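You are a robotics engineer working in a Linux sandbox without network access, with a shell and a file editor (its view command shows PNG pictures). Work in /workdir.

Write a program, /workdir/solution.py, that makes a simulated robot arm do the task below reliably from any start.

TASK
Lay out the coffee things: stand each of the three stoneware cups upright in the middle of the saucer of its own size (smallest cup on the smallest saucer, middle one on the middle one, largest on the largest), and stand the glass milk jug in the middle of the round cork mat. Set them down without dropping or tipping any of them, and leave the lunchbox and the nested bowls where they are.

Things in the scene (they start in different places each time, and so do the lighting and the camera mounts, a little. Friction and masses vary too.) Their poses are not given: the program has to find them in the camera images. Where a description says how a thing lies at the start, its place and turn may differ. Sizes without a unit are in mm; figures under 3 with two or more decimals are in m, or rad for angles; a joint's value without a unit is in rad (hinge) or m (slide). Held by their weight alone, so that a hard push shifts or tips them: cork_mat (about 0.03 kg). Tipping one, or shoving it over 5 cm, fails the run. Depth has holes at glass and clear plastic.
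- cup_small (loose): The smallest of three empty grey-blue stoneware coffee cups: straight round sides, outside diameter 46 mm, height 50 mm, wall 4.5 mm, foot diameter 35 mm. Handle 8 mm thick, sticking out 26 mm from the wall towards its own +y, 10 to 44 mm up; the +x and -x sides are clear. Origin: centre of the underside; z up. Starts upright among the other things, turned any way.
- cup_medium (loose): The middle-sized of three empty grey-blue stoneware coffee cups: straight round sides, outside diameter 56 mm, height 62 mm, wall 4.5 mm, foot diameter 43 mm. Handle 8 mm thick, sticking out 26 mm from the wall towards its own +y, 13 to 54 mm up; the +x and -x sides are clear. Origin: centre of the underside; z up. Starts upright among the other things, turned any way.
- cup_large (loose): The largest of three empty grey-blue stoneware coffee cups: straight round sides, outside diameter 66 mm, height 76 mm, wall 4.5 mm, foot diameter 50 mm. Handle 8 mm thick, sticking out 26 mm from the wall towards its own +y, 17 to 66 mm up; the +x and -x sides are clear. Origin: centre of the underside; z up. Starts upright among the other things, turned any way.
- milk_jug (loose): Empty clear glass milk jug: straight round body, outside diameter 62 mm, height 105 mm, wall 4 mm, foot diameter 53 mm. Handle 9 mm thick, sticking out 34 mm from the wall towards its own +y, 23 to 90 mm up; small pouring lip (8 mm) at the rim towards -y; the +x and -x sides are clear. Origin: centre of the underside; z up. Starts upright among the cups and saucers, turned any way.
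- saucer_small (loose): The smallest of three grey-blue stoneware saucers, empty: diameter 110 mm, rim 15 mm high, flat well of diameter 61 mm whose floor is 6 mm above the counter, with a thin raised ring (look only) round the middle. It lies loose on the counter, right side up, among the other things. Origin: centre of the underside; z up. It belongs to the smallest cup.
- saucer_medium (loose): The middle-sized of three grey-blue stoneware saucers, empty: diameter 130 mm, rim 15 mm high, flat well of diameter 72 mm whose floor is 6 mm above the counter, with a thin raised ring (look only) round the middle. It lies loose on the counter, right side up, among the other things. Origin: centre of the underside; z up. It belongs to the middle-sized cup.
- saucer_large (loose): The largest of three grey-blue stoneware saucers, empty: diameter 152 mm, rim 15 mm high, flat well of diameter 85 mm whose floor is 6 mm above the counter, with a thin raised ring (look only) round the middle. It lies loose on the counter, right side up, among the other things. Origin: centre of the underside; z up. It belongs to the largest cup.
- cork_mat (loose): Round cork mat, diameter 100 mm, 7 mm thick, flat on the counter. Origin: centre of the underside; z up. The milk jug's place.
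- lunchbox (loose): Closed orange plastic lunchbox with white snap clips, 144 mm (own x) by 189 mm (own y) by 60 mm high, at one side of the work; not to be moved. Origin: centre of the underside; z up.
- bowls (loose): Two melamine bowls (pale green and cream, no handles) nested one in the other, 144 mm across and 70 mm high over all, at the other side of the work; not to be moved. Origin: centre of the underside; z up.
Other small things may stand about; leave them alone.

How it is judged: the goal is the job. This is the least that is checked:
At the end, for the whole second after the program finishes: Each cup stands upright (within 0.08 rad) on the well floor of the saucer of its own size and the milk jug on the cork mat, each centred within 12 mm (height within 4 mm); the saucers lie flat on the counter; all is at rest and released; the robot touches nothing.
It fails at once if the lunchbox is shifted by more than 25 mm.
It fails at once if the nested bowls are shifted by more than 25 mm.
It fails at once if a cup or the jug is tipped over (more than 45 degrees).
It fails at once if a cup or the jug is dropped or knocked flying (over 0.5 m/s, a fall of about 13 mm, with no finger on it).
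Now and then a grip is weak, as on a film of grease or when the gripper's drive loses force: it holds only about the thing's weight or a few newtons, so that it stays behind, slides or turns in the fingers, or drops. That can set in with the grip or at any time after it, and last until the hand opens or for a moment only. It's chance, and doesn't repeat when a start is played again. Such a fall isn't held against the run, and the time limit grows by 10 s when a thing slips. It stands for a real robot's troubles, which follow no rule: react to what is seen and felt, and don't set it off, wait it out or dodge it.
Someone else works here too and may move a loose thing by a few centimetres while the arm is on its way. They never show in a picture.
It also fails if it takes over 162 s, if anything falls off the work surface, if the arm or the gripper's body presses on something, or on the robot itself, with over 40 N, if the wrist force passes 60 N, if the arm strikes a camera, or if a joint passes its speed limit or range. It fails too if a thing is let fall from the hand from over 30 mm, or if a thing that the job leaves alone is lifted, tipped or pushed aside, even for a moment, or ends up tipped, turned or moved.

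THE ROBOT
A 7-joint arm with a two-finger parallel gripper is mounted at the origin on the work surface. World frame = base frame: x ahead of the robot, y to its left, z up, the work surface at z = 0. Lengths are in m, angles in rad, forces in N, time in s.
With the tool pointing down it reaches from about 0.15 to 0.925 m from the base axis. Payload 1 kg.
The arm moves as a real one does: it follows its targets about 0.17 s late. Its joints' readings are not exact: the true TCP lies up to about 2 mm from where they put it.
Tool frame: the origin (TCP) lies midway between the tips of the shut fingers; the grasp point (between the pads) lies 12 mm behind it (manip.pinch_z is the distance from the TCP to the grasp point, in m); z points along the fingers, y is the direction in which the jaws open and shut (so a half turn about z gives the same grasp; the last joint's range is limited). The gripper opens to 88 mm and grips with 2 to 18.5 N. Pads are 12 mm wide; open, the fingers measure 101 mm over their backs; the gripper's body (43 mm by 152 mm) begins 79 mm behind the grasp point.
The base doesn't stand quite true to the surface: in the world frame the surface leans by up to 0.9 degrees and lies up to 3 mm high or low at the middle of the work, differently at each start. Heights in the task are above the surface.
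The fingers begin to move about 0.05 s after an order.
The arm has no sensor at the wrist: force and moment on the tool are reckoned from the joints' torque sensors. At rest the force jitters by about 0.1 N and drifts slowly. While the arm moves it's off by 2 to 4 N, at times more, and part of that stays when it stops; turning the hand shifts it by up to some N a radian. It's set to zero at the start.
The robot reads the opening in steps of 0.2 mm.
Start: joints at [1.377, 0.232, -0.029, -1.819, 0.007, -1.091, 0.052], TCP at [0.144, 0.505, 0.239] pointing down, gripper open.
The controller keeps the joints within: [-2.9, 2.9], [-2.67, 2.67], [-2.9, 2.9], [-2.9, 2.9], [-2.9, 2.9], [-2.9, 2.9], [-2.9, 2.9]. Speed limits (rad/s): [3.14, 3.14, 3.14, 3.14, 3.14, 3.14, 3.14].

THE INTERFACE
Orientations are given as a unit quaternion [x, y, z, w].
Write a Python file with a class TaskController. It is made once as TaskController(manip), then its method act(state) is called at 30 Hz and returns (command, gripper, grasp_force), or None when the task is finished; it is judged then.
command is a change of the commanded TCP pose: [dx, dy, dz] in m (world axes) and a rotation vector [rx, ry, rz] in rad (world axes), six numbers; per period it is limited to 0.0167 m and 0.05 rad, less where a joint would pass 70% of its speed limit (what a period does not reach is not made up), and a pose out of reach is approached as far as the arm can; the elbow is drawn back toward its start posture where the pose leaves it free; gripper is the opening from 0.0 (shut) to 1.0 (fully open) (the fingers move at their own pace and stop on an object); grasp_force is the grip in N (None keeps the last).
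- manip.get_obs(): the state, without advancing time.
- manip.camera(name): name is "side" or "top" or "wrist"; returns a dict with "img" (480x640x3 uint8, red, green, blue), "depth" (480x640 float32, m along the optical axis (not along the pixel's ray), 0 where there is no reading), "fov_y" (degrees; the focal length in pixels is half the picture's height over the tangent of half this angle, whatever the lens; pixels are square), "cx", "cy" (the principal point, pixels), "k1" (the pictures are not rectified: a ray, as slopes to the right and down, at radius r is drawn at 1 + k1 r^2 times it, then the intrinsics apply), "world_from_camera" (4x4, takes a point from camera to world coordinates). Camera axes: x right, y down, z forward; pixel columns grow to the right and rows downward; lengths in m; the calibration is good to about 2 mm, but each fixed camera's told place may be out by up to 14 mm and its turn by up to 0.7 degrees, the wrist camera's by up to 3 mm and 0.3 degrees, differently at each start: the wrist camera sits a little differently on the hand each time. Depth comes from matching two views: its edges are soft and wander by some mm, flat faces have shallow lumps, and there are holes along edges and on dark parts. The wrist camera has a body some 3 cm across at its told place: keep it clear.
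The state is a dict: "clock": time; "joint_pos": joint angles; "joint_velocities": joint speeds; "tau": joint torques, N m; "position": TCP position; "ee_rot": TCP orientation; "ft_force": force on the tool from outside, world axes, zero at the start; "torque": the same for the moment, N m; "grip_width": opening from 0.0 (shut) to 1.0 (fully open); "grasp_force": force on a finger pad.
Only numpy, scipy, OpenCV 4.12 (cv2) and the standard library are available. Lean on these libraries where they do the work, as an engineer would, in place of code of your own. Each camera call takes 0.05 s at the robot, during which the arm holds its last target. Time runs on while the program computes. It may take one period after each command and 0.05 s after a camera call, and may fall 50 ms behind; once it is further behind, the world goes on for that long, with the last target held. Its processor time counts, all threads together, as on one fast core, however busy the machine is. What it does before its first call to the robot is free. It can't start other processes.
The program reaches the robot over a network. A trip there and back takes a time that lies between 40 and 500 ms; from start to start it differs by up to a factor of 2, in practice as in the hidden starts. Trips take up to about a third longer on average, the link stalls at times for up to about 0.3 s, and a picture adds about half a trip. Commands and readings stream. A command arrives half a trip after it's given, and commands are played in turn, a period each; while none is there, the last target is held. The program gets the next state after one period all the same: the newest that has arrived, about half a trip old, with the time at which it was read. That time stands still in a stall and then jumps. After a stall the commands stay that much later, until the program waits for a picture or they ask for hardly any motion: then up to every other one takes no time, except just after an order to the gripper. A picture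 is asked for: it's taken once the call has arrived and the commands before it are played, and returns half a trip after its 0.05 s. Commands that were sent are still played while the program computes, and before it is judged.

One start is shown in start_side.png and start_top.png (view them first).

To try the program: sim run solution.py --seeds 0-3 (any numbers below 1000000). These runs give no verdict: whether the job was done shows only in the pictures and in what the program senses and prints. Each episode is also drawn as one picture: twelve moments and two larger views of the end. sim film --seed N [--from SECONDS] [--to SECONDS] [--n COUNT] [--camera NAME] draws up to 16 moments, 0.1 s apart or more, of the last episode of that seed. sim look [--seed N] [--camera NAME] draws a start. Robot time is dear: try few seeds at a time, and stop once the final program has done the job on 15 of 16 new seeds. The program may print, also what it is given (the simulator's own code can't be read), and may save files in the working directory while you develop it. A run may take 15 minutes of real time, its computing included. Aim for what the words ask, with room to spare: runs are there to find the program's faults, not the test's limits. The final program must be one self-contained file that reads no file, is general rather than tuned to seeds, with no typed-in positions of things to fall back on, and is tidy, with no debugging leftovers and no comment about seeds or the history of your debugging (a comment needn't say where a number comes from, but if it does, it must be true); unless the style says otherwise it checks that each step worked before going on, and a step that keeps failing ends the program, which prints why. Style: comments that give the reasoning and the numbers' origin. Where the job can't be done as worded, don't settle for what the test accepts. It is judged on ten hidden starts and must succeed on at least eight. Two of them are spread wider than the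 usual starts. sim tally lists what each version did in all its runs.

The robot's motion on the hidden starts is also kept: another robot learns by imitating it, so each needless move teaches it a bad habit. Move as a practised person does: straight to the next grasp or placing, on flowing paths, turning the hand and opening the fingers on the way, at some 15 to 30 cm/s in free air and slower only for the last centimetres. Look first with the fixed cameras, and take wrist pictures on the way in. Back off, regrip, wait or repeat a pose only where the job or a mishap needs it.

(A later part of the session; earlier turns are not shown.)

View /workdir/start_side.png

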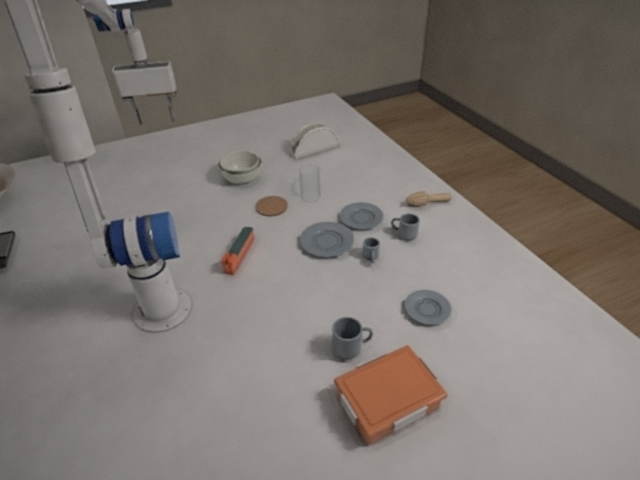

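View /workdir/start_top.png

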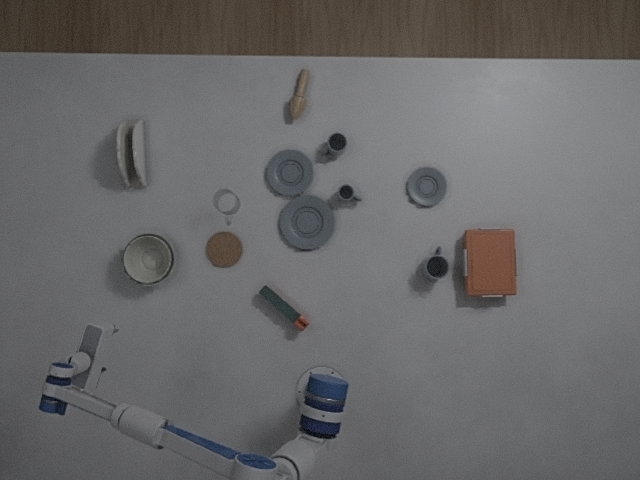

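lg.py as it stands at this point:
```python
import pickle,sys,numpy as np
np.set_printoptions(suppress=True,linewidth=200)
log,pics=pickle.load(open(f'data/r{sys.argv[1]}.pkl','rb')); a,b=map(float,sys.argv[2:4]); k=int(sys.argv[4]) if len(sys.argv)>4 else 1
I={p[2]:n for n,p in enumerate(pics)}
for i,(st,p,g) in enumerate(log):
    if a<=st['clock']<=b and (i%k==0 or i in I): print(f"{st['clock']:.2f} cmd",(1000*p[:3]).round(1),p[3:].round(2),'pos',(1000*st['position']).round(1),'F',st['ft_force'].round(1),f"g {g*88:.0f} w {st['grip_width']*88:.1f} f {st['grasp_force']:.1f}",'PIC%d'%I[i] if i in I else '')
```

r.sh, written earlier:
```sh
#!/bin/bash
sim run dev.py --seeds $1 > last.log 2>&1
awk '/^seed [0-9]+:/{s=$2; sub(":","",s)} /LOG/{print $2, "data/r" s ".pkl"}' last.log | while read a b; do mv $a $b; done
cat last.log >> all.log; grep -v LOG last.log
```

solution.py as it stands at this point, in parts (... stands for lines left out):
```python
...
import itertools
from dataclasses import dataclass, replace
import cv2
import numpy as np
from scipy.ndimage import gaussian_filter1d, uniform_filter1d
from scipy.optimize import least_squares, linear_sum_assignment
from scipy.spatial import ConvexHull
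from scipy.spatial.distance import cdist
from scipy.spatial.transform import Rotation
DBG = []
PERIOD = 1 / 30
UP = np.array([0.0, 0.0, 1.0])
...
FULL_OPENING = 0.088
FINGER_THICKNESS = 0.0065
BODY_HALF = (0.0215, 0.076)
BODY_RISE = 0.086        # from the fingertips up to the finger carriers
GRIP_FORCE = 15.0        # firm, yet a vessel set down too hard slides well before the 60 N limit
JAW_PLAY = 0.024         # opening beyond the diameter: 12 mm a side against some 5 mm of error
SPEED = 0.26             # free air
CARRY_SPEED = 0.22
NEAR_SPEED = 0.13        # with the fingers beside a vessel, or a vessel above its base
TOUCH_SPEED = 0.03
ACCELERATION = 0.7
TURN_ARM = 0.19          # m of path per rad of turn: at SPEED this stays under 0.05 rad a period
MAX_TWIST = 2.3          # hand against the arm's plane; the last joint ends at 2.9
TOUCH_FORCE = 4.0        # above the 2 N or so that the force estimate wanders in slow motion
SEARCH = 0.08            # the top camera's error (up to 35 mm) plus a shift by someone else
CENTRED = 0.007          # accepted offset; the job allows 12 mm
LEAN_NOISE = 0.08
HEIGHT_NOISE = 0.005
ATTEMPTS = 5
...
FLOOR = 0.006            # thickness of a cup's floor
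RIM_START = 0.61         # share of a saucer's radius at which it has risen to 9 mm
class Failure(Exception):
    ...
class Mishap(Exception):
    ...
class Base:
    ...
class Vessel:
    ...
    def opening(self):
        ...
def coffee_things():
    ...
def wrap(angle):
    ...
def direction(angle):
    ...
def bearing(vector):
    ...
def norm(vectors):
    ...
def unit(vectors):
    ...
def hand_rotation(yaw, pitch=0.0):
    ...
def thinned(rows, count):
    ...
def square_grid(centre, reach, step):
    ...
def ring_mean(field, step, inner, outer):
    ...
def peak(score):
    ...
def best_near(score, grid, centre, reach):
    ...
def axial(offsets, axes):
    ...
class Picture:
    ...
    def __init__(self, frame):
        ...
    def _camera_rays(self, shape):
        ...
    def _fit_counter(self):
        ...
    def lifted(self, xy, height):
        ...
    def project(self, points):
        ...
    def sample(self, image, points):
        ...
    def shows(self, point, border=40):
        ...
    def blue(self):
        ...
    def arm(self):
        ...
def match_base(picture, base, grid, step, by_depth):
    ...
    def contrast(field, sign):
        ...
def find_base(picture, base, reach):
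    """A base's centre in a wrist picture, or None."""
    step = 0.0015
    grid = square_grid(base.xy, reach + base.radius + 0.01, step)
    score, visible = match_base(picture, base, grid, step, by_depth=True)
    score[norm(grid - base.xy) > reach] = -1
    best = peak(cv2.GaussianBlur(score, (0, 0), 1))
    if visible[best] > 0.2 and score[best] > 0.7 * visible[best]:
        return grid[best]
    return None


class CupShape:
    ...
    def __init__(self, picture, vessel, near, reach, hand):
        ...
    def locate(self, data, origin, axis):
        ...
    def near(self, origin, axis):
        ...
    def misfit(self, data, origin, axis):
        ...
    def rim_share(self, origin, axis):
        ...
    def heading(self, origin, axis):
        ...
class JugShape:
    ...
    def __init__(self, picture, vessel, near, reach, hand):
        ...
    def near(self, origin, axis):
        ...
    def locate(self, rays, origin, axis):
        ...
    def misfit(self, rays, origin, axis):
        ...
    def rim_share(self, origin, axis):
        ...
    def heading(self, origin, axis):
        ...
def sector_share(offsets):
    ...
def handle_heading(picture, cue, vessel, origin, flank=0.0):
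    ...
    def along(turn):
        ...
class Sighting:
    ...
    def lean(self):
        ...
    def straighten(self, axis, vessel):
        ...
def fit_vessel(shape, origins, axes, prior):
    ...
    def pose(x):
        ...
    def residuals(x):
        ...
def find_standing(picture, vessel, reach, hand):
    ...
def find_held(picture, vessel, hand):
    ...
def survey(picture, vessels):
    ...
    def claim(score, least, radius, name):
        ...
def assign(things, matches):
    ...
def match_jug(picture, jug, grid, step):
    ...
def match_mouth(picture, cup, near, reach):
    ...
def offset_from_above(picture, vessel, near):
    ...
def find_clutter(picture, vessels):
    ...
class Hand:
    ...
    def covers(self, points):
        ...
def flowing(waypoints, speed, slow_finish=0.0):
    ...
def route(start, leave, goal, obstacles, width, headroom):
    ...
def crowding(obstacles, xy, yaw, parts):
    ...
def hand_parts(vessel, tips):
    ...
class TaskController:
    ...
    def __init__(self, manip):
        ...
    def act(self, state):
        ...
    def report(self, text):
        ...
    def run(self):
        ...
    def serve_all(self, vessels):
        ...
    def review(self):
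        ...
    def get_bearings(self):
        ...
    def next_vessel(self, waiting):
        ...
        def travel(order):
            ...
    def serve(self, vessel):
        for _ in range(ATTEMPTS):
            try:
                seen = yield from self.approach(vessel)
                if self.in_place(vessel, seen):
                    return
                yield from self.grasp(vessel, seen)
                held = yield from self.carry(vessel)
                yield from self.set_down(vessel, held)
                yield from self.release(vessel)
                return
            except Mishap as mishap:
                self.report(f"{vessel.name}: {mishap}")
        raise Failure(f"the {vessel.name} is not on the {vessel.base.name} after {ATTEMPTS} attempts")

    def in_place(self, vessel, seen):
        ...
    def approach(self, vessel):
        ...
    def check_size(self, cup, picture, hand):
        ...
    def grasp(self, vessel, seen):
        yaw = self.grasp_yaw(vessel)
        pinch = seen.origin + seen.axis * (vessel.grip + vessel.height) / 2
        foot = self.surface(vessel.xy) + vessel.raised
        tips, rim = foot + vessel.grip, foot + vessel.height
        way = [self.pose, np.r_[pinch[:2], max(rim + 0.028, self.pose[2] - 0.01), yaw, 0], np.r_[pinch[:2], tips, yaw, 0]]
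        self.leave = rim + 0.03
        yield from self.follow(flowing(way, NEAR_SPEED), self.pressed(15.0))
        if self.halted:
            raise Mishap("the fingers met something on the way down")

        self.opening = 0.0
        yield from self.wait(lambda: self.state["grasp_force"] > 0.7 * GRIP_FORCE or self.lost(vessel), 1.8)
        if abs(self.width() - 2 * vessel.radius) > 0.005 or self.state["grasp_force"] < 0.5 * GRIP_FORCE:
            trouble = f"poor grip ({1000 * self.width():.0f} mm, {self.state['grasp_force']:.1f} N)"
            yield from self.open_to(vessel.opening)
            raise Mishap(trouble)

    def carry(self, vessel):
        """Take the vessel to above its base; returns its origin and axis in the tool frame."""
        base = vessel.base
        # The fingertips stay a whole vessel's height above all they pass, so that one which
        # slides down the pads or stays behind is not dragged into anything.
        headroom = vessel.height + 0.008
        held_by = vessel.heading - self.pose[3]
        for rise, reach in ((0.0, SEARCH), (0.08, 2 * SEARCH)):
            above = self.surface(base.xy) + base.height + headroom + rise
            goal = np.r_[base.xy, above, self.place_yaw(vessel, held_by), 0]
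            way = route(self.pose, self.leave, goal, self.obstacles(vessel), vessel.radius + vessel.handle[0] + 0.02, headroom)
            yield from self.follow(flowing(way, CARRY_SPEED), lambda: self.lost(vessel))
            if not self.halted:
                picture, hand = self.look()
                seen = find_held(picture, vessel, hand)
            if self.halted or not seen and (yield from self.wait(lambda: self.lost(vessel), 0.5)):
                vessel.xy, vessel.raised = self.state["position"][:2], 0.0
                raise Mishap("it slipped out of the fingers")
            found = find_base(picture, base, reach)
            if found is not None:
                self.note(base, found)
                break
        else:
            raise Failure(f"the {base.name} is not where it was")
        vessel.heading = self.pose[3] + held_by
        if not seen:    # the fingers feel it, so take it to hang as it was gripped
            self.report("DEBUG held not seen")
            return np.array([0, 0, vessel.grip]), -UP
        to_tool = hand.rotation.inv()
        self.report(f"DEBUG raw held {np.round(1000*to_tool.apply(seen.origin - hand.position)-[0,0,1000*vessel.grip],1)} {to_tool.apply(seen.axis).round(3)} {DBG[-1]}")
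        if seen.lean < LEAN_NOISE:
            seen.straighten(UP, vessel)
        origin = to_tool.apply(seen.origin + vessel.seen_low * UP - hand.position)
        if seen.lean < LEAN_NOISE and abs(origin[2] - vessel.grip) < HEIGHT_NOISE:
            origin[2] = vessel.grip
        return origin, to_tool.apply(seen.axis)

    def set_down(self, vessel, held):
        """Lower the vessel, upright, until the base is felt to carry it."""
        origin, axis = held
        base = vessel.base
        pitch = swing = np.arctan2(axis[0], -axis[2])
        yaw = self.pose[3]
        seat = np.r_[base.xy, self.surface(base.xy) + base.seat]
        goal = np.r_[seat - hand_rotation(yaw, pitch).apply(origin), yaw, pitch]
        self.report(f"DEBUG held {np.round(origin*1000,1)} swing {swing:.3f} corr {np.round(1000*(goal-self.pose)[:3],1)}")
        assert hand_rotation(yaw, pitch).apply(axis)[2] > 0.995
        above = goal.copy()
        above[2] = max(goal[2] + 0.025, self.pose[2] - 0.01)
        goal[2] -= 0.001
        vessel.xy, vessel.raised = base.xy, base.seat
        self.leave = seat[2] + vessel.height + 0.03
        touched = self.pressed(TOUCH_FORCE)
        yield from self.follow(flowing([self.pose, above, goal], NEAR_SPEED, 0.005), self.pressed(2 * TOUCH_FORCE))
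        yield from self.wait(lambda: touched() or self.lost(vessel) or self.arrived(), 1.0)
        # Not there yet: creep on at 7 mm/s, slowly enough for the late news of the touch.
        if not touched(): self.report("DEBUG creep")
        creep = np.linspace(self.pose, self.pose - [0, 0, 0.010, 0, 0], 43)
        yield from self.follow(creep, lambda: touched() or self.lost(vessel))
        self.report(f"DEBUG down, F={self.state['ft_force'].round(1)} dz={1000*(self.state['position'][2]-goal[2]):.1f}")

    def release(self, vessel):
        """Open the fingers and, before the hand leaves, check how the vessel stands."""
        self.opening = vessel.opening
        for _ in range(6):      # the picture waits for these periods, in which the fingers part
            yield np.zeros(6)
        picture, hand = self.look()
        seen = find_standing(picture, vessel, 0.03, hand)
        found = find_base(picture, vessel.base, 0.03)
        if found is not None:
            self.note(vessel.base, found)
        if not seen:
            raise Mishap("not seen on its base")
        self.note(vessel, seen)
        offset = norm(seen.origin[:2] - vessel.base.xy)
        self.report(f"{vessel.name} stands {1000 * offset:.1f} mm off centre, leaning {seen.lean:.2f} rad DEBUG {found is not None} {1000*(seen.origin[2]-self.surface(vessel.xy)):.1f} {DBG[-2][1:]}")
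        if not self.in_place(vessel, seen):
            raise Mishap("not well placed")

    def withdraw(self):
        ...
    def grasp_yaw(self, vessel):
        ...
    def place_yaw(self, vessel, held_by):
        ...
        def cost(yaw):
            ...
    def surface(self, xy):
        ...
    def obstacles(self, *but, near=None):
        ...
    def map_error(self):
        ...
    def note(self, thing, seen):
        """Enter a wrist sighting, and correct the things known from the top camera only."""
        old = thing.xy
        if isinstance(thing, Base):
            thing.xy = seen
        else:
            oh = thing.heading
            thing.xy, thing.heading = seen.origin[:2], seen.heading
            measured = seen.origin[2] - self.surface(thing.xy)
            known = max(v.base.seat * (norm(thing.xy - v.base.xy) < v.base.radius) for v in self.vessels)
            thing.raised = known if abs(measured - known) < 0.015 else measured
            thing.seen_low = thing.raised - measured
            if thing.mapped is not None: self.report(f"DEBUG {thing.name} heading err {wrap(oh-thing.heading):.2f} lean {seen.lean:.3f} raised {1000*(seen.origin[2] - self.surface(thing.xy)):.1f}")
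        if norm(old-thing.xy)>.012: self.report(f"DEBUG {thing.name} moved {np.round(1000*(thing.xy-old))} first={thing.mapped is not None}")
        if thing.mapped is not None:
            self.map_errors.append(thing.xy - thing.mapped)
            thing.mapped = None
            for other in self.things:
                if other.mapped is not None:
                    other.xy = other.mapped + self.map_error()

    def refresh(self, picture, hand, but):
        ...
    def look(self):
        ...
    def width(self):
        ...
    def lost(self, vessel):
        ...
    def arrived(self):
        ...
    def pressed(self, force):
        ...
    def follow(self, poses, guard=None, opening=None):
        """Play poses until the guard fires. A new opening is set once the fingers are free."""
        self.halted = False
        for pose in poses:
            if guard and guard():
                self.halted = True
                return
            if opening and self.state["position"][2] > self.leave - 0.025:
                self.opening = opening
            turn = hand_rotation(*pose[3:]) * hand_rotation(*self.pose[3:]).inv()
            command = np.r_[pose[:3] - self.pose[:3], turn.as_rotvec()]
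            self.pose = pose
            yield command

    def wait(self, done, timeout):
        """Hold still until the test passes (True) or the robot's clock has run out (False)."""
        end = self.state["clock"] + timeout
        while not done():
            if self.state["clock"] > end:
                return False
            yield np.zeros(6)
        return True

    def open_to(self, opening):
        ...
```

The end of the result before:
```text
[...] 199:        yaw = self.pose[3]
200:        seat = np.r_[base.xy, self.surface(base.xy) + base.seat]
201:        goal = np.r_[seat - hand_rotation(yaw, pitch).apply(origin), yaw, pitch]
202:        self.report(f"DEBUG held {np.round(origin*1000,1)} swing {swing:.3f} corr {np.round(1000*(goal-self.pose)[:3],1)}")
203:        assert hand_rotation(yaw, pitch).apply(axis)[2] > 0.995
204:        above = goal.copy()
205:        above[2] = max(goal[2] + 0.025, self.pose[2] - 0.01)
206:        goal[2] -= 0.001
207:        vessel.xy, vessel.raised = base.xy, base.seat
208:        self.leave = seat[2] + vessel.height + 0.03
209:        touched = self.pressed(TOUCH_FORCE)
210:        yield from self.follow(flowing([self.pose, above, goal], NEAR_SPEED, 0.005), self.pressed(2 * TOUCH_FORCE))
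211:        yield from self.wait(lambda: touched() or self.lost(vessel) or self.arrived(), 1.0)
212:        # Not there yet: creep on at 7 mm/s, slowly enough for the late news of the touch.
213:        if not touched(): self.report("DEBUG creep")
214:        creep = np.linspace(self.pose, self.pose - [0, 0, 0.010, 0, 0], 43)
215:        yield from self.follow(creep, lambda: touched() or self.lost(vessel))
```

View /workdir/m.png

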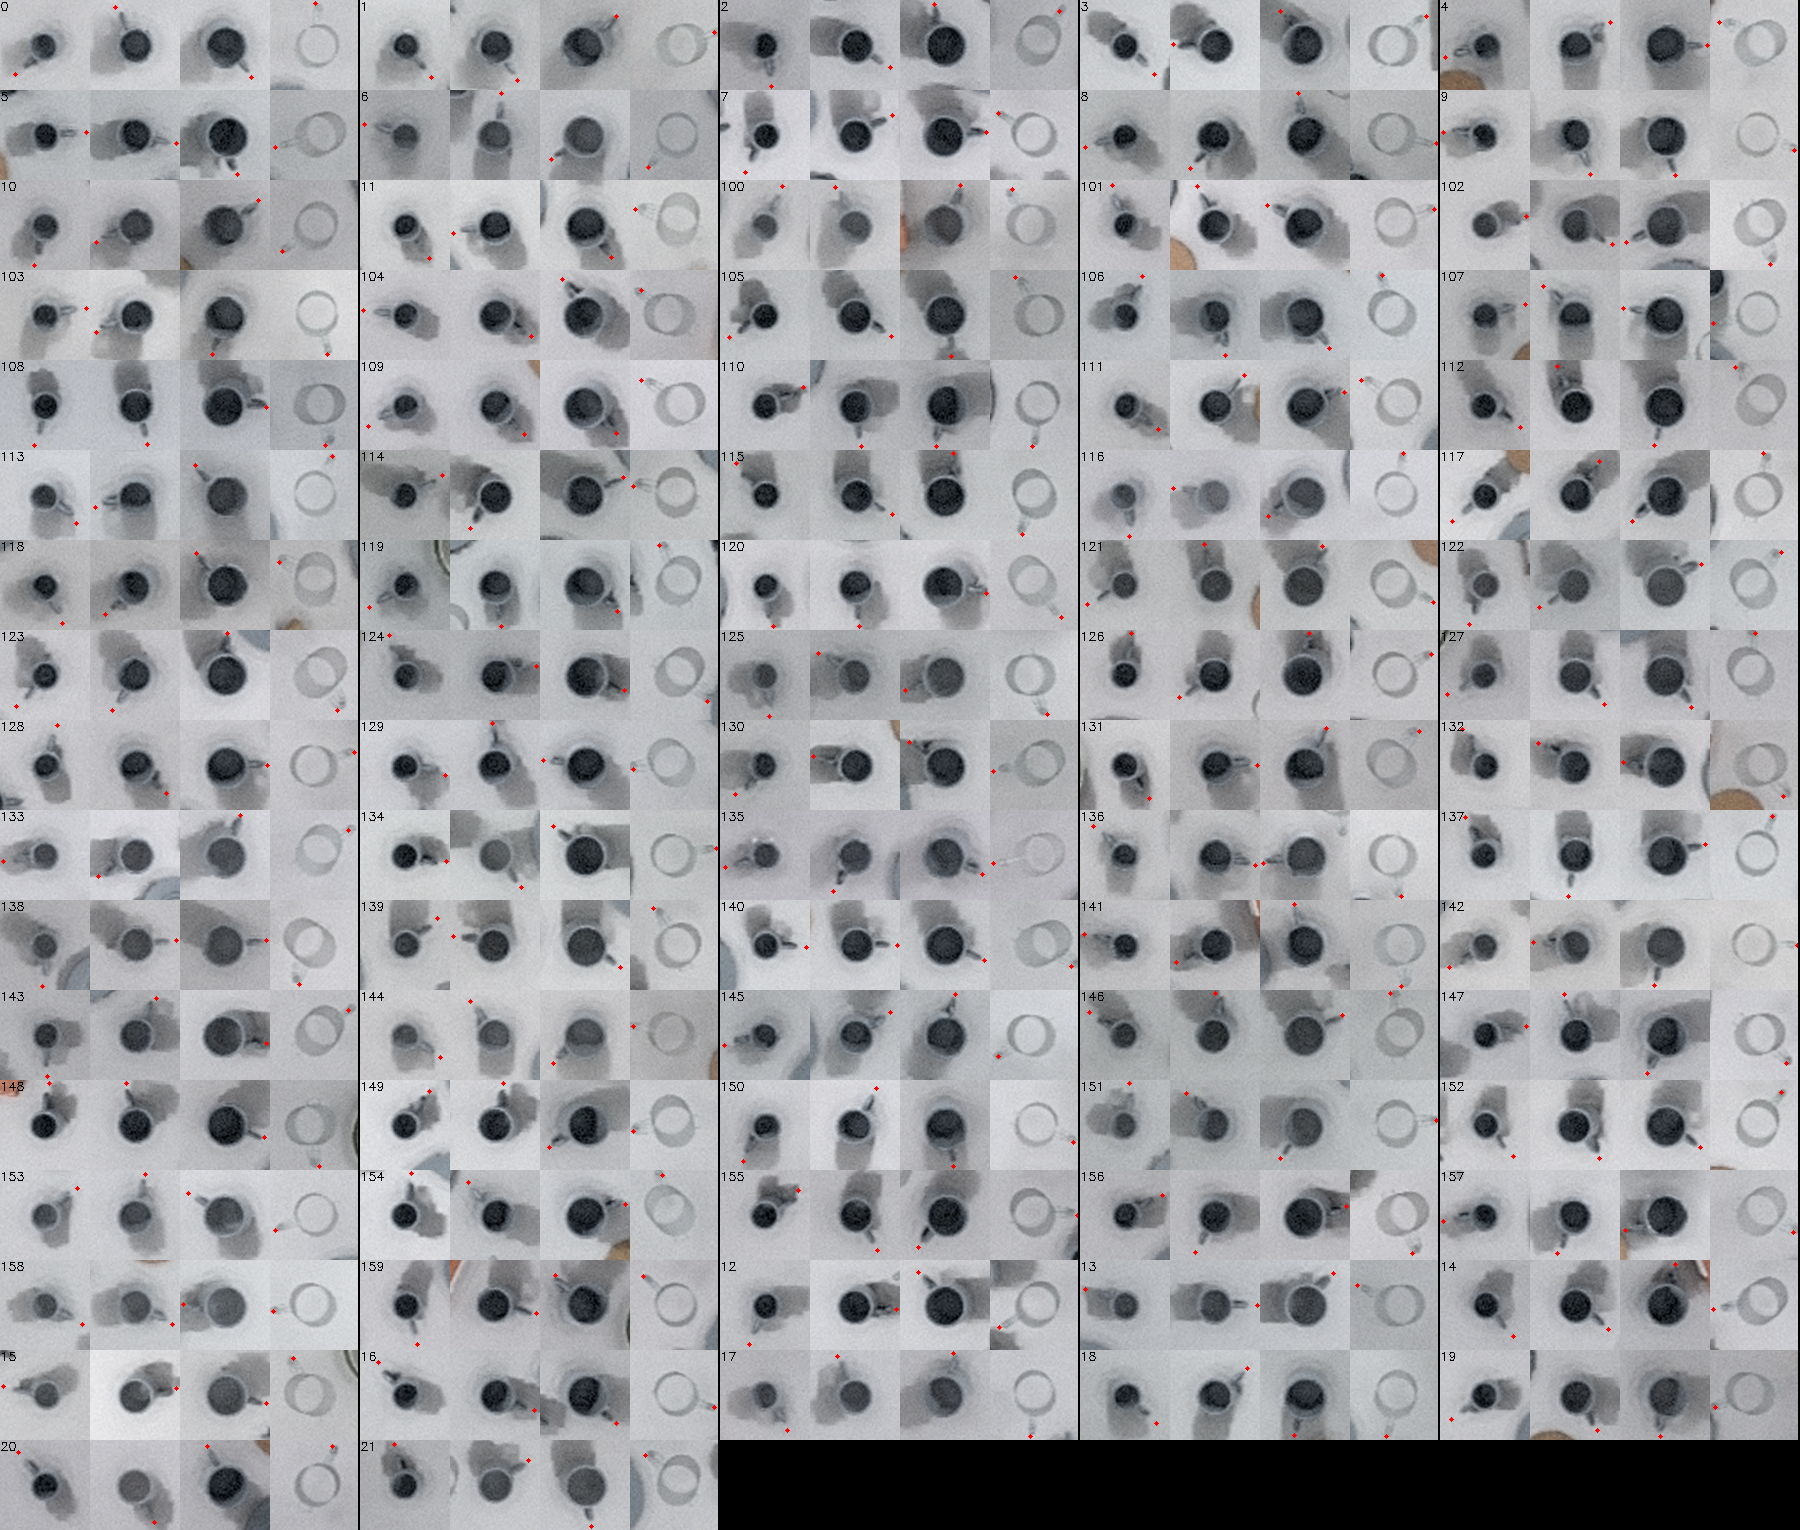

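```bash
cd /workdir; python3 - <<'E'
s=open('solution.py').read()
def rep(a,b):
    global s
    assert s.count(a)==1,a
    s=s.replace(a,b)
a=s.index("    def carry(self"); b=s.index("    def release(self")
s=s[:a]+'''    def carry(self, vessel):
        """Take the vessel to above its base; returns its origin and axis in the tool frame."""
        base = vessel.base
        # The fingertips stay a whole vessel's height above all they pass, so that one which
        # slides down the pads or stays behind is not dragged into anything.
        headroom = vessel.height + 0.008
        width = vessel.radius + vessel.handle[0] + 0.02
        handle_turn = vessel.heading - self.pose[3]
        for rise, reach in ((0.0, SEARCH), (0.08, 2 * SEARCH)):
            above = self.surface(base.xy) + base.height + headroom + rise
            goal = np.r_[base.xy, above, self.place_yaw(vessel, handle_turn), 0]
            way = route(self.pose, self.leave, goal, self.obstacles(vessel), width, headroom)
            yield from self.follow(flowing(way, CARRY_SPEED), lambda: self.lost(vessel))
            vessel.heading = self.pose[3] + handle_turn
            self.check_grip(vessel)
            picture, hand = self.look()
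            seen = find_held(picture, vessel, hand)
            if not seen:    # the picture may know of a drop before the fingers' reading arrives
                yield from self.wait(lambda: self.lost(vessel), 0.6)
                self.check_grip(vessel)
            found = find_base(picture, base, reach)
            if found is not None:
                self.note(base, found)
                return self.hold(vessel, seen, hand)
        raise Failure(f"the {base.name} is not where it was")

    def check_grip(self, vessel):
        if self.lost(vessel):
            vessel.xy, vessel.raised = self.state["position"][:2], 0.0
            raise Mishap("it slipped out of the fingers")

    def hold(self, vessel, seen, hand):
        """The held vessel's origin and axis in the tool frame. A slide or swing within the
        picture's noise is ignored: the height at which it was gripped is known better."""
        if not seen:
            self.report("DEBUG held not seen")
            return np.array([0, 0, vessel.grip]), -UP
        swung = seen.lean > LEAN_NOISE
        if not swung:
            seen.straighten(UP, vessel)
        to_tool = hand.rotation.inv()
        origin = to_tool.apply(seen.origin + vessel.seen_low * UP - hand.position)
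        slide = origin[2] - vessel.grip
        if swung or abs(slide) > HEIGHT_NOISE:
            self.report(f"{vessel.name} has slid {1000 * slide:.0f} mm and swung {seen.lean:.2f} rad in the fingers")
        else:
            origin[2] = vessel.grip
        return origin, to_tool.apply(seen.axis)

    def set_down(self, vessel, origin, axis):
        """Lower the vessel, upright, until the base is felt to carry it."""
        base = vessel.base
        yaw, pitch = self.pose[3], np.arctan2(axis[0], -axis[2])
        seat = np.r_[base.xy, self.surface(base.xy) + base.seat]
        # The arm settles about 1 mm above its target, so aim that much lower.
        goal = np.r_[seat - hand_rotation(yaw, pitch).apply(origin) - 0.001 * UP, yaw, pitch]
        above = np.r_[goal[:2], max(goal[2] + 0.025, self.pose[2] - 0.01), goal[3:]]
        self.leave = seat[2] + vessel.height + 0.03
        touched, struck = self.pressed(TOUCH_FORCE), self.pressed(2 * TOUCH_FORCE)
        yield from self.follow(flowing([self.pose, above, goal], NEAR_SPEED, slow_finish=0.005),
                               lambda: struck() or self.lost(vessel))
        yield from self.wait(lambda: touched() or self.lost(vessel) or self.arrived(), 1.0)
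        # If nothing is felt yet, creep on at 7 mm/s, slowly enough for the late news of the touch.
        # A weak grip never reports one, so 10 mm, twice the height's noise, is the end of it.
        creep = np.linspace(self.pose, self.pose - [0, 0, 2 * HEIGHT_NOISE, 0, 0], 43)
        yield from self.follow(creep, lambda: touched() or self.lost(vessel))
        self.report(f"DEBUG down, F={self.state['ft_force'].round(1)} dz={1000*(self.state['position'][2]-goal[2]):.1f}")
        self.check_grip(vessel)
        vessel.xy, vessel.raised = base.xy, base.seat

'''+s[b:]
rep('''                held = yield from self.carry(vessel)
                yield from self.set_down(vessel, held)''','''                origin, axis = yield from self.carry(vessel)
                yield from self.set_down(vessel, origin, axis)''')
s=s.replace("held_by","handle_turn")
rep('''        yield from self.follow(flowing(way, NEAR_SPEED), self.pressed(15.0))
        if self.halted:
''','''        if not (yield from self.follow(flowing(way, NEAR_SPEED), self.pressed(3 * TOUCH_FORCE))):
''')
rep('''        """Play poses until the guard fires. A new opening is set once the fingers are free."""
        self.halted = False
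''','''        """Play poses; False if the guard stopped it. A new opening is set once the fingers are free."""
''')
rep('''                self.halted = True
                return
''','''                return False
''')
rep('''            yield command
''','''            yield command
        return True
''')
rep("    if visible[best] > 0.2 and","    DBG.append(('base',base.name,round(float(visible[best]),2),round(float(score[best]/max(visible[best],1e-6)),2)))\n    if visible[best] > 0.2 and")
rep(" DEBUG {found is not None} {1000*(seen.origin[2]-self.surface(vessel.xy)):.1f} {DBG[-2][1:]}"," DEBUG {DBG[-1]}")
rep("            if found is not None:\n                self.note(base, found)\n","            self.report(f'DEBUG {DBG[-1]}')\n            if found is not None:\n                self.note(base, found)\n")
open('solution.py','w').write(s)
E
cat > fault.py <<'E'
import sys; sys.path.insert(0,'/workdir')
import numpy as np, solution, dev
from solution import *
MODE=open('/workdir/mode').read().split()
class F(solution.TaskController):
    n=0; done=set()
    def fault(s,v): return MODE[s.vessels.index(v)] if v.name not in s.done else ''
    def get_bearings(s):
        super().get_bearings()
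        if 'swap' in MODE:
            a,b=s.vessels[1:3]; a.xy,b.xy,a.mapped,b.mapped,a.heading,b.heading=b.xy,a.xy,b.mapped,a.mapped,b.heading,a.heading
    def grasp(s,v,seen):
        f=s.fault(v); g=v.grip
        if f=='slide': v.grip+=.65*(v.height-g)
        if f.startswith('swing'):
            a=float(f[5:]); old=solution.flowing
            def fl(way,*k,**kw):
                way=np.array(way); way[1:,4]=a; way[1:,:3]+=hand_rotation(way[-1,3],a).apply([0,0,1])*[1,1,0]*(v.height-g)/2; return old(way,*k,**kw)
            solution.flowing=fl
        yield from super().grasp(v,seen)
        if f.startswith('swing'): solution.flowing=old
        v.grip=g
    def set_down(s,v,o,a):
        f=s.fault(v); s.done.add(v.name); xy=v.base.xy; seat=v.base.seat
        if f.startswith('off'): v.base.xy=xy+np.array([.7,.7])*float(f[3:]); v.base.seat+=.003*(float(f[3:])>.02 and not v.glass)
        yield from super().set_down(v,o,a); v.base.xy=xy; v.base.seat=seat
solution.TaskController=F
TaskController=dev.TaskController
E
cat > f.sh <<'E'
#!/bin/bash
echo $2 > mode; sed 's/dev.py/fault.py/' r.sh > r2.sh; bash r2.sh $1 | grep -vE "heading err -?0.[01].* lean 0.000|printed" | sed 's/(forces.*limit)//'
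E
chmod +x f.sh; ./f.sh 20 "slide swing0.35 swing-0.3 slide"; ./f.sh 22 "off0.012 off0.03 off0.055 swing0.3 swap"
```

```text
seed 20: ran (35.28 s, 0.48 s of it while the program computed)
  peaks : {'wrist_N': 12.09, 'joint_speed': 0.35}; upsets: ['cup_small was moved 26 mm at 7.3 s']
       4.4 s  DEBUG medium cup moved [ 6. 19.] first=True
       8.1 s  DEBUG ('base', 'medium saucer', 0.62, 0.89)
       8.1 s  medium cup has slid -2 mm and swung 0.34 rad in the fingers
      10.1 s  DEBUG down, F=[ 1.3 -0.1  3.9] dz=1.0
      10.3 s  medium cup stands 0.4 mm off centre, leaning 0.00 rad DEBUG ('base', 'medium saucer', 0.66, 0.87)
      12.1 s  DEBUG small cup moved [-20.  17.] first=True
      14.9 s  DEBUG ('base', 'small saucer', 0.64, 0.91)
      14.9 s  small cup has slid 20 mm and swung 0.00 rad in the fingers
      17.2 s  DEBUG down, F=[ 2.8 -0.4  5.3] dz=-5.0
      17.4 s  small cup stands 0.5 mm off centre, leaning 0.00 rad DEBUG ('base', 'small saucer', 0.72, 0.91)
      23.3 s  DEBUG ('base', 'cork mat', 0.73, 0.94)
      23.3 s  jug has slid 29 mm and swung 0.00 rad in the fingers
      24.8 s  DEBUG down, F=[ 3.7 -1.9  3.5] dz=2.3
      25.0 s  jug stands 1.3 mm off centre, leaning 0.00 rad DEBUG ('base', 'cork mat', 0.72, 0.94)
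      30.1 s  DEBUG ('base', 'large saucer', 0.62, 0.91)
      30.1 s  large cup has slid -3 mm and swung 0.28 rad in the fingers
      32.3 s  DEBUG down, F=[ 3.3 -0.1  3.4] dz=0.9
      32.5 s  large cup stands 0.6 mm off centre, leaning 0.00 rad DEBUG ('base', 'large saucer', 0.64, 0.91)
      33.6 s  DEBUG review small cup 2.1
      33.6 s  DEBUG review medium cup 3.9
      33.6 s  DEBUG review large cup None
      33.6 s  DEBUG review jug None
      33.6 s  all four things are in place
seed 20 drawn, picture: /workdir/pics/film_97_20.png
1 run
seed 22: ran (57.65 s, 0.56 s of it while the program computed)
  peaks : {'wrist_N': 10.93, 'joint_speed': 0.37}
       8.4 s  DEBUG ('base', 'cork mat', 0.84, 0.96)
       8.4 s  jug has slid -5 mm and swung 0.27 rad in the fingers
      10.1 s  DEBUG down, F=[-1.   0.6  2. ] dz=2.4
      10.3 s  jug stands 2.1 mm off centre, leaning 0.00 rad DEBUG ('base', 'cork mat', 0.68, 0.9)
      12.0 s  medium cup: the cup here is the large cup
      17.6 s  DEBUG ('base', 'medium saucer', 0.64, 0.87)
      18.9 s  DEBUG down, F=[-1.9  0.3  4.3] dz=3.7
      19.1 s  medium cup stands 27.4 mm off centre, leaning 0.16 rad DEBUG ('base', 'medium saucer', 0.58, 0.87)
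      19.1 s  medium cup: not well placed
      22.5 s  DEBUG ('base', 'medium saucer', 0.57, 0.89)
      22.5 s  medium cup has slid 2 mm and swung 0.15 rad in the fingers
      24.9 s  DEBUG down, F=[-1.4  1.3  3.1] dz=-2.1
      25.1 s  medium cup stands 1.3 mm off centre, leaning 0.00 rad DEBUG ('base', 'medium saucer', 0.63, 0.89)
      29.9 s  DEBUG ('base', 'small saucer', 0.69, 0.86)
      32.2 s  DEBUG down, F=[-0.  -1.4  4.9] dz=-3.0
      32.4 s  small cup stands 11.1 mm off centre, leaning 0.00 rad DEBUG ('base', 'small saucer', 0.66, 0.86)
      32.4 s  small cup: not well placed
      35.3 s  DEBUG ('base', 'small saucer', 0.57, 0.91)
      36.5 s  DEBUG down, F=[-1.2  0.4  6.2] dz=2.3
      36.7 s  small cup stands 1.6 mm off centre, leaning 0.00 rad DEBUG ('base', 'small saucer', 0.69, 0.88)
      45.0 s  DEBUG ('base', 'large saucer', 0.65, 0.88)
      46.5 s  DEBUG down, F=[-1.1 -0.2  1.8] dz=5.5
      46.7 s  large cup stands 51.0 mm off centre, leaning 0.28 rad DEBUG ('base', 'large saucer', 0.39, 0.9)
      46.7 s  large cup: not well placed
      51.8 s  DEBUG ('base', 'large saucer', 0.56, 0.89)
      51.8 s  large cup has slid 2 mm and swung 0.15 rad in the fingers
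      54.7 s  DEBUG down, F=[-1.9  0.2  4.2] dz=-4.3
      54.9 s  large cup stands 2.6 mm off centre, leaning 0.00 rad DEBUG ('base', 'large saucer', 0.61, 0.89)
      55.9 s  DEBUG review small cup 3.4
      55.9 s  DEBUG review medium cup 2.7
      55.9 s  DEBUG review large cup None
      55.9 s  DEBUG review jug 6.3
      55.9 s  all four things are in place
seed 22 drawn, picture: /workdir/pics/film_98_22.png
1 run
```

```bash
cd /workdir; python3 lg.py 20 15.8 17.8 3; echo; python3 lg.py 22 30.8 32.8 3; echo; python3 lg.py 22 53 55 3; sim film --seed 22 --from 46 --to 56 --n 12 --camera wrist
```

View /workdir/pics/film_98_22.png

```text
15.89 cmd [538.9  51.7  49.4] [0.51 0.  ] pos [538.4  53.3  55.4] F [ 2.1 -0.1  0.8] g 0 w 44.5 f 15.0 
16.00 cmd [538.9  51.7  49.4] [0.51 0.  ] pos [538.6  52.5  51.6] F [ 2.8 -0.2  0.9] g 0 w 44.5 f 15.0 
16.09 cmd [538.9  51.7  49.2] [0.51 0.  ] pos [538.9  52.1  50.5] F [2.5 0.6 3.8] g 0 w 44.5 f 15.0 
16.19 cmd [538.9  51.7  48.5] [0.51 0.  ] pos [539.3  51.7  50.4] F [2.7 1.  3.1] g 0 w 44.5 f 15.0 
16.29 cmd [538.9  51.7  47.7] [0.51 0.  ] pos [539.4  51.4  50.4] F [2.8 1.1 3.2] g 0 w 44.5 f 15.0 
16.39 cmd [538.9  51.7  47. ] [0.51 0.  ] pos [539.4  51.3  50.2] F [2.6 0.9 3.3] g 0 w 44.5 f 15.0 
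16.49 cmd [538.9  51.7  46.3] [0.51 0.  ] pos [539.4  51.3  49.6] F [2.6 0.5 3.6] g 0 w 44.5 f 15.0 
16.59 cmd [538.9  51.7  45.6] [0.51 0.  ] pos [539.4  51.4  48.9] F [2.4 0.1 3.7] g 0 w 44.5 f 15.0 
16.69 cmd [538.9  51.7  44.9] [0.51 0.  ] pos [539.5  51.4  48.2] F [2.6 0.4 3.4] g 0 w 44.5 f 15.0 
16.79 cmd [538.9  51.7  44.2] [0.51 0.  ] pos [539.5  51.4  47.4] F [3.  0.1 3.3] g 0 w 44.5 f 15.0 
16.90 cmd [538.9  51.7  43.5] [0.51 0.  ] pos [539.4  51.4  46.6] F [ 2.9 -0.4  3.1] g 0 w 44.5 f 15.0 
16.99 cmd [538.9  51.7  42.7] [0.51 0.  ] pos [539.3  51.4  45.9] F [ 3.3 -0.4  3.1] g 0 w 44.5 f 15.0 
17.08 cmd [538.9  51.7  42. ] [0.51 0.  ] pos [539.2  51.4  45.2] F [ 3.2 -0.3  3.1] g 0 w 44.7 f 15.0 
17.19 cmd [538.9  51.7  41.6] [0.51 0.  ] pos [539.1  51.5  44.4] F [ 2.8 -0.4  5.3] g 70 w 44.7 f 15.0 
17.29 cmd [538.9  51.7  41.6] [0.51 0.  ] pos [539.1  51.5  44.4] F [ 1.5 -0.4  9.2] g 70 w 44.7 f 15.0 
17.39 cmd [538.9  51.7  42.2] [0.51 0.  ] pos [539.2  51.5  44.4] F [ 0.1 -0.3 13. ] g 70 w 44.7 f 15.0 PIC7
17.80 cmd [538.9  51.7  47.6] [0.51 0.  ] pos [537.8  52.1  41. ] F [2.3 0.7 0.8] g 70 w 70.0 f 0.0 

30.82 cmd [501.9 193.5  25.1] [1.46 0.  ] pos [502.8 194.4  38.6] F [-0.4 -0.3 -0.1] g 0 w 44.7 f 15.0 
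30.93 cmd [501.9 193.5  25.1] [1.46 0.  ] pos [502.1 194.   31.5] F [ 0.3 -0.1 -0.5] g 0 w 44.7 f 15.0 
31.02 cmd [501.9 193.5  25.1] [1.46 0.  ] pos [502.2 194.   28.3] F [ 0.7 -0.3 -0.2] g 0 w 44.7 f 15.0 
31.12 cmd [501.9 193.5  25.1] [1.46 0.  ] pos [502.3 194.   26.9] F [ 0.2 -0.7  2.5] g 0 w 44.7 f 15.0 
31.22 cmd [501.9 193.5  25.1] [1.46 0.  ] pos [502.4 194.1  26.7] F [ 0.2 -0.8  2.4] g 0 w 44.7 f 15.0 
31.32 cmd [501.9 193.5  25.1] [1.46 0.  ] pos [502.3 194.1  26.4] F [ 0.5 -0.6  2.5] g 0 w 44.7 f 15.0 
31.43 cmd [501.9 193.5  24.7] [1.46 0.  ] pos [502.3 194.   26.2] F [ 0.9 -0.4  2.4] g 0 w 44.7 f 15.0 
31.52 cmd [501.9 193.5  24. ] [1.46 0.  ] pos [502.1 193.9  26. ] F [ 1.1 -0.5  2.5] g 0 w 44.7 f 15.0 
31.62 cmd [501.9 193.5  23.2] [1.46 0.  ] pos [502.  193.8  25.8] F [ 1.2 -0.5  2.5] g 0 w 44.7 f 15.0 
31.73 cmd [501.9 193.5  22.5] [1.46 0.  ] pos [502.  193.8  25.5] F [ 1.2 -0.7  2.3] g 0 w 44.7 f 15.0 
31.82 cmd [501.9 193.5  21.8] [1.46 0.  ] pos [502.  193.8  24.8] F [ 1.2 -1.2  2.2] g 0 w 44.7 f 15.0 
31.92 cmd [501.9 193.5  21.1] [1.46 0.  ] pos [502.1 193.8  24.2] F [ 0.9 -1.3  2.1] g 0 w 44.7 f 15.0 
32.02 cmd [501.9 193.5  20.4] [1.46 0.  ] pos [502.1 193.8  23.4] F [ 0.5 -1.3  2.2] g 0 w 44.7 f 15.0 
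32.12 cmd [501.9 193.5  19.7] [1.46 0.  ] pos [502.1 193.9  22.7] F [ 0.3 -1.3  2.1] g 0 w 44.7 f 15.0 
32.23 cmd [501.9 193.5  19.2] [1.46 0.  ] pos [502.1 193.9  22.2] F [-0.  -1.4  4.9] g 70 w 44.7 f 15.0 
32.33 cmd [501.9 193.5  19.2] [1.46 0.  ] pos [502.1 193.9  22.1] F [-1.7 -1.9  8.8] g 70 w 44.7 f 15.0 
32.42 cmd [501.9 193.5  19.8] [1.46 0.  ] pos [502.4 194.1  21.8] F [ 0.1 -1.7 -0. ] g 70 w 45.4 f 0.0 PIC14
32.77 cmd [501.9 193.5  24.9] [1.46 0.  ] pos [502.  194.1  19.6] F [-0.5 -1.   1.4] g 70 w 70.0 f 0.0 

53.02 cmd [570.3 335.6  42.4] [ 1.13 -0.15] pos [571.  335.7  49.2] F [-1.4  0.  -1.2] g 0 w 65.9 f 14.5 
53.12 cmd [570.3 335.6  42.4] [ 1.13 -0.15] pos [571.  335.4  45.7] F [-1.7  0.5 -1.3] g 0 w 65.9 f 14.5 
53.22 cmd [570.3 335.6  42.4] [ 1.13 -0.15] pos [571.1 335.3  44.3] F [-1.1  0.1 -0.9] g 0 w 65.9 f 14.5 
53.31 cmd [570.3 335.6  42.4] [ 1.13 -0.15] pos [570.8 336.   43.9] F [-0.6  0.  -0.9] g 0 w 65.9 f 14.5 
53.42 cmd [570.3 335.6  42.4] [ 1.13 -0.15] pos [570.5 336.5  43.7] F [-0.4  0.1 -0.7] g 0 w 65.9 f 14.5 
53.51 cmd [570.3 335.6  42.1] [ 1.13 -0.15] pos [570.5 336.4  43.5] F [-0.3  0.1 -0.8] g 0 w 65.9 f 14.5 
53.62 cmd [570.3 335.6  41.4] [ 1.13 -0.15] pos [570.5 336.2  43.3] F [-0.4 -0.  -1. ] g 0 w 65.9 f 14.5 
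53.71 cmd [570.3 335.6  40.7] [ 1.13 -0.15] pos [570.5 336.1  43.2] F [-0.3 -0.  -0.9] g 0 w 65.9 f 14.5 
53.81 cmd [570.3 335.6  40. ] [ 1.13 -0.15] pos [570.6 336.1  43. ] F [-0.1 -0.  -0.8] g 0 w 65.9 f 14.5 
53.92 cmd [570.3 335.6  39.3] [ 1.13 -0.15] pos [570.6 336.   42.3] F [-0.6  0.1 -1. ] g 0 w 65.9 f 14.5 
54.02 cmd [570.3 335.6  38.6] [ 1.13 -0.15] pos [570.5 336.   41.6] F [-0.6  0.5 -1. ] g 0 w 65.9 f 14.5 
54.12 cmd [570.3 335.6  37.9] [ 1.13 -0.15] pos [570.5 336.   40.9] F [-1.   0.7 -1.5] g 0 w 65.9 f 14.5 
54.22 cmd [570.3 335.6  37.1] [ 1.13 -0.15] pos [570.5 336.   40.2] F [-0.7  0.6 -1.8] g 0 w 65.9 f 14.5 
54.32 cmd [570.3 335.6  36.4] [ 1.13 -0.15] pos [570.5 336.   39.5] F [-0.8  0.3 -1.8] g 0 w 65.9 f 14.5 
54.41 cmd [570.3 335.6  35.7] [ 1.13 -0.15] pos [570.5 336.   38.8] F [-0.8  0.4 -1.8] g 0 w 65.9 f 14.5 
54.51 cmd [570.3 335.6  35. ] [ 1.13 -0.15] pos [570.5 336.1  38.2] F [-1.2  0.1  0.1] g 0 w 65.9 f 14.5 
54.62 cmd [570.3 335.6  34.3] [ 1.13 -0.15] pos [570.7 336.3  38.2] F [-1.3  0.3  2.1] g 0 w 65.9 f 14.5 
54.72 cmd [570.3 335.6  34. ] [ 1.13 -0.15] pos [570.8 336.5  38.1] F [-2.2  0.2  5.2] g 88 w 65.9 f 14.5 
54.81 cmd [570.3 335.6  34. ] [ 1.13 -0.15] pos [571.  336.8  38. ] F [-2.7 -0.   7.9] g 88 w 65.9 f 14.5 
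54.88 cmd [570.3 335.6  34.7] [ 1.13 -0.15] pos [571.4 337.   37.6] F [-0.3  0.   0.4] g 88 w 66.6 f 0.1 PIC23
picture: /workdir/pics/part_0_22.png
```

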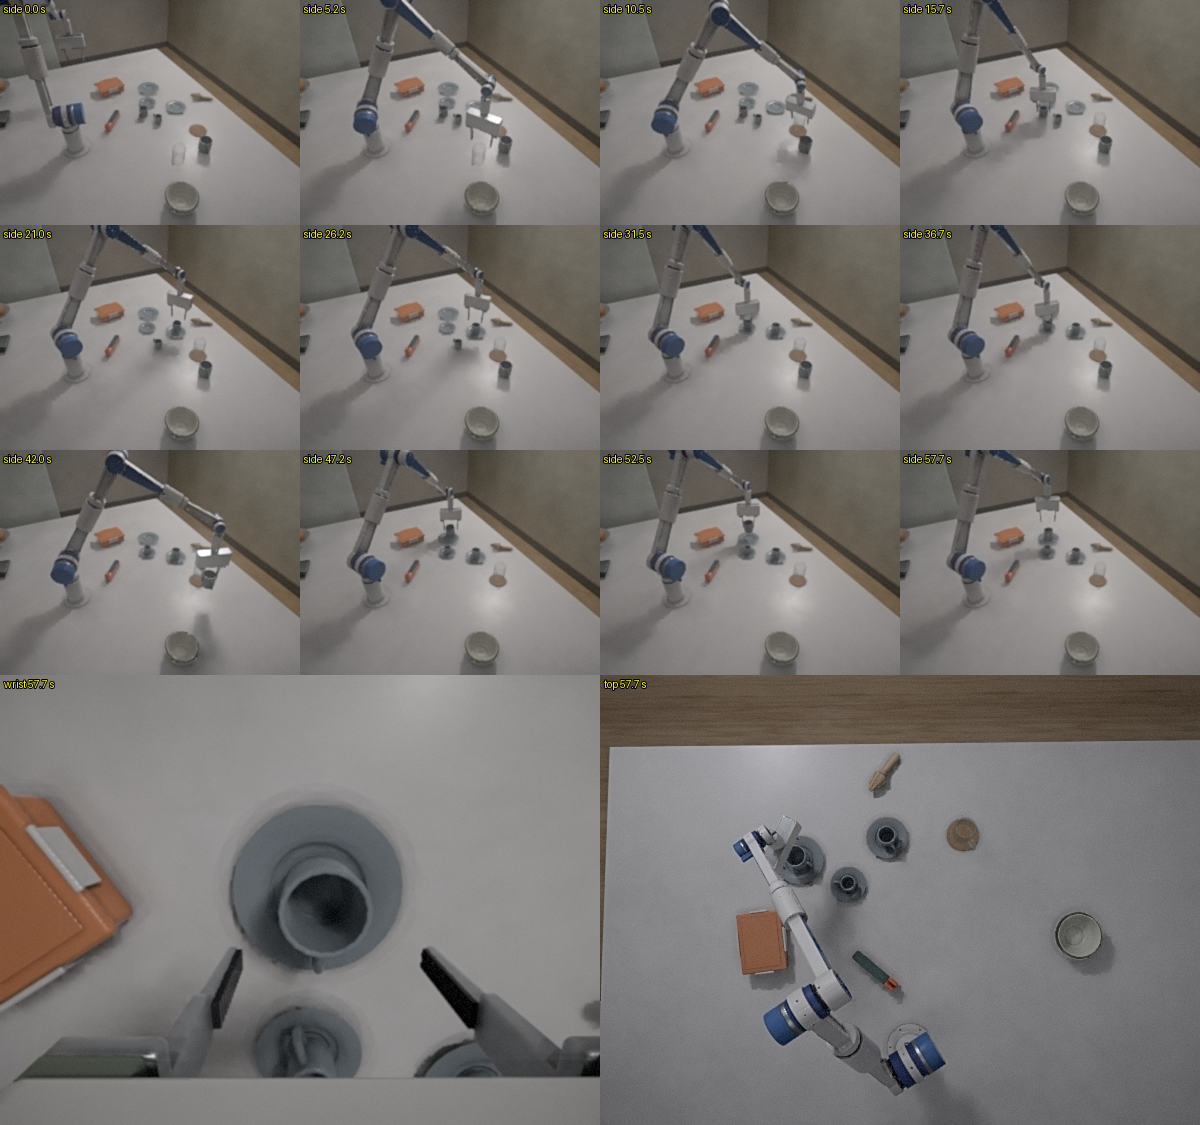

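```bash
cd /workdir; python3 - <<'E'
s=open('solution.py').read()
a="thing.seen_low = thing.raised - measured"
assert a in s
s=s.replace(a,"thing.seen_low = thing.raised - measured if seen.lean < LEAN_NOISE else 0.0")
open('solution.py','w').write(s)
s=open('fault.py').read()
s=s.replace("solution.TaskController=F","""def carry(s,v):
    g=solution.TaskController0.carry(s,v); f=s.fault(v); i=0
    while True:
        try: c=next(g)
        except StopIteration as e: return e.value
        i+=1
        if f=='drop' and 35<=i<=42: s.opening=v.opening if i<40 else 0.
        if f=='drop' and i==42: s.done.add(v.name); print('dropped',v.name,s.pose.round(3))
        yield c
F.carry=carry; solution.TaskController0=solution.TaskController
solution.TaskController=F""")
open('fault.py','w').write(s)
import pickle,glob,numpy as np
for k in range(22):
    log,_=pickle.load(open(f'data/r{k}.pkl','rb')); w=np.array([l[0]['grip_width']*88 for l in log if l[0]['grasp_force']>3]); u,c=np.unique(w.round(1),return_counts=True); print(k,[(float(a),int(b)) for a,b in zip(u,c) if b>8])
E
./f.sh 23 "drop drop drop drop"
```

```text
0 [(45.7, 82), (55.8, 89), (61.7, 115), (66.0, 86)]
1 [(46.0, 86), (55.4, 116), (62.4, 169), (66.0, 95)]
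2 [(45.7, 81), (54.7, 35), (56.5, 61), (62.2, 66), (62.4, 11), (64.1, 79)]
3 [(45.7, 94), (56.3, 80), (62.7, 148), (64.1, 136)]
4 [(45.0, 93), (56.5, 93), (60.3, 157), (66.6, 80)]
5 [(46.2, 115), (55.3, 96), (62.6, 72), (62.7, 15), (66.4, 93)]
6 [(45.2, 77), (56.1, 121), (62.6, 93), (66.7, 110)]
7 [(46.2, 102), (56.3, 79), (62.2, 154), (66.7, 79)]
8 [(46.2, 116), (56.0, 90), (60.3, 102), (65.7, 118)]
9 [(46.2, 120), (54.7, 85), (62.7, 96), (66.2, 136)]
10 [(45.5, 124), (56.3, 84), (62.7, 109), (66.0, 94)]
11 [(45.4, 87), (54.4, 123), (62.7, 110), (65.9, 115)]
12 [(46.2, 139), (55.6, 136), (62.6, 133), (64.1, 106)]
13 [(45.2, 101), (55.8, 87), (60.3, 96), (66.7, 116)]
14 [(45.9, 79), (56.1, 115), (62.6, 105), (66.4, 107)]
15 [(46.2, 136), (56.3, 115), (62.6, 145), (64.1, 92)]
16 [(44.8, 85), (56.1, 96), (60.5, 81), (64.3, 138)]
17 [(45.4, 125), (56.0, 111), (61.9, 80), (65.5, 150)]
18 [(45.2, 86), (54.4, 94), (62.0, 81), (65.3, 117)]
19 [(46.0, 112), (54.6, 79), (62.6, 131), (65.0, 160)]
20 [(44.5, 88), (44.7, 12), (55.3, 111), (61.9, 119), (66.4, 106)]
21 [(44.7, 77), (55.1, 103), (62.6, 134), (64.1, 156)]
seed 23: ran (42.66 s, 0.5 s of it while the program computed)
  peaks : {'wrist_N': 8.64, 'joint_speed': 0.28}; upsets: ['cup_small was moved 27 mm at 1.8 s']
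       2.8 s  DEBUG small cup moved [17. 23.] first=True
    dropped small cup [0.578 0.337 0.085 0.226 0.   ]
       5.9 s  small cup: it slipped out of the fingers
       6.5 s  DEBUG small cup moved [-52. -38.] first=False
       6.5 s  DEBUG small saucer moved [-17. -14.] first=True
       9.4 s  DEBUG ('base', 'small saucer', 0.68, 0.9)
      10.8 s  DEBUG down, F=[-2.9 -2.9  5.3] dz=2.6
      11.0 s  small cup stands 1.3 mm off centre, leaning 0.00 rad DEBUG ('base', 'small saucer', 0.7, 0.89)
      15.7 s  DEBUG ('base', 'medium saucer', 0.75, 0.9)
      15.7 s  medium cup has slid 47 mm and swung 0.16 rad in the fingers
      16.1 s  DEBUG down, F=[-2.  -3.3 -0.5] dz=7.8
      16.1 s  medium cup: it slipped out of the fingers
      16.7 s  DEBUG medium cup moved [-15.  -1.] first=False
      18.8 s  DEBUG ('base', 'medium saucer', 0.65, 0.91)
      20.3 s  DEBUG down, F=[-3.  -3.7  2.9] dz=1.5
      20.5 s  medium cup stands 1.4 mm off centre, leaning 0.00 rad DEBUG ('base', 'medium saucer', 0.65, 0.89)
    dropped large cup [ 0.487 -0.27   0.108 -0.607 -0.   ]
      25.6 s  large cup: it slipped out of the fingers
      26.2 s  DEBUG large cup moved [13. 12.] first=False
      28.4 s  DEBUG ('base', 'large saucer', 0.58, 0.91)
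      29.6 s  DEBUG down, F=[-4.1 -3.2  3.4] dz=2.0
      29.8 s  large cup stands 0.5 mm off centre, leaning 0.00 rad DEBUG ('base', 'large saucer', 0.59, 0.9)
    dropped jug [ 0.622 -0.062  0.135  0.236  0.   ]
      34.9 s  jug: it slipped out of the fingers
      35.5 s  DEBUG jug moved [-59. -28.] first=False
      38.6 s  DEBUG ('base', 'cork mat', 0.74, 0.87)
      39.8 s  DEBUG down, F=[-2.1 -0.9  3.2] dz=2.5
      40.0 s  jug stands 1.2 mm off centre, leaning 0.00 rad DEBUG ('base', 'cork mat', 0.73, 0.89)
      41.0 s  DEBUG review small cup 0.5
      41.0 s  DEBUG review medium cup 1.8
      41.0 s  DEBUG review large cup 1.5
      41.0 s  DEBUG review jug None
      41.0 s  all four things are in place
seed 23 drawn, picture: /workdir/pics/film_99_23.png
1 run
```

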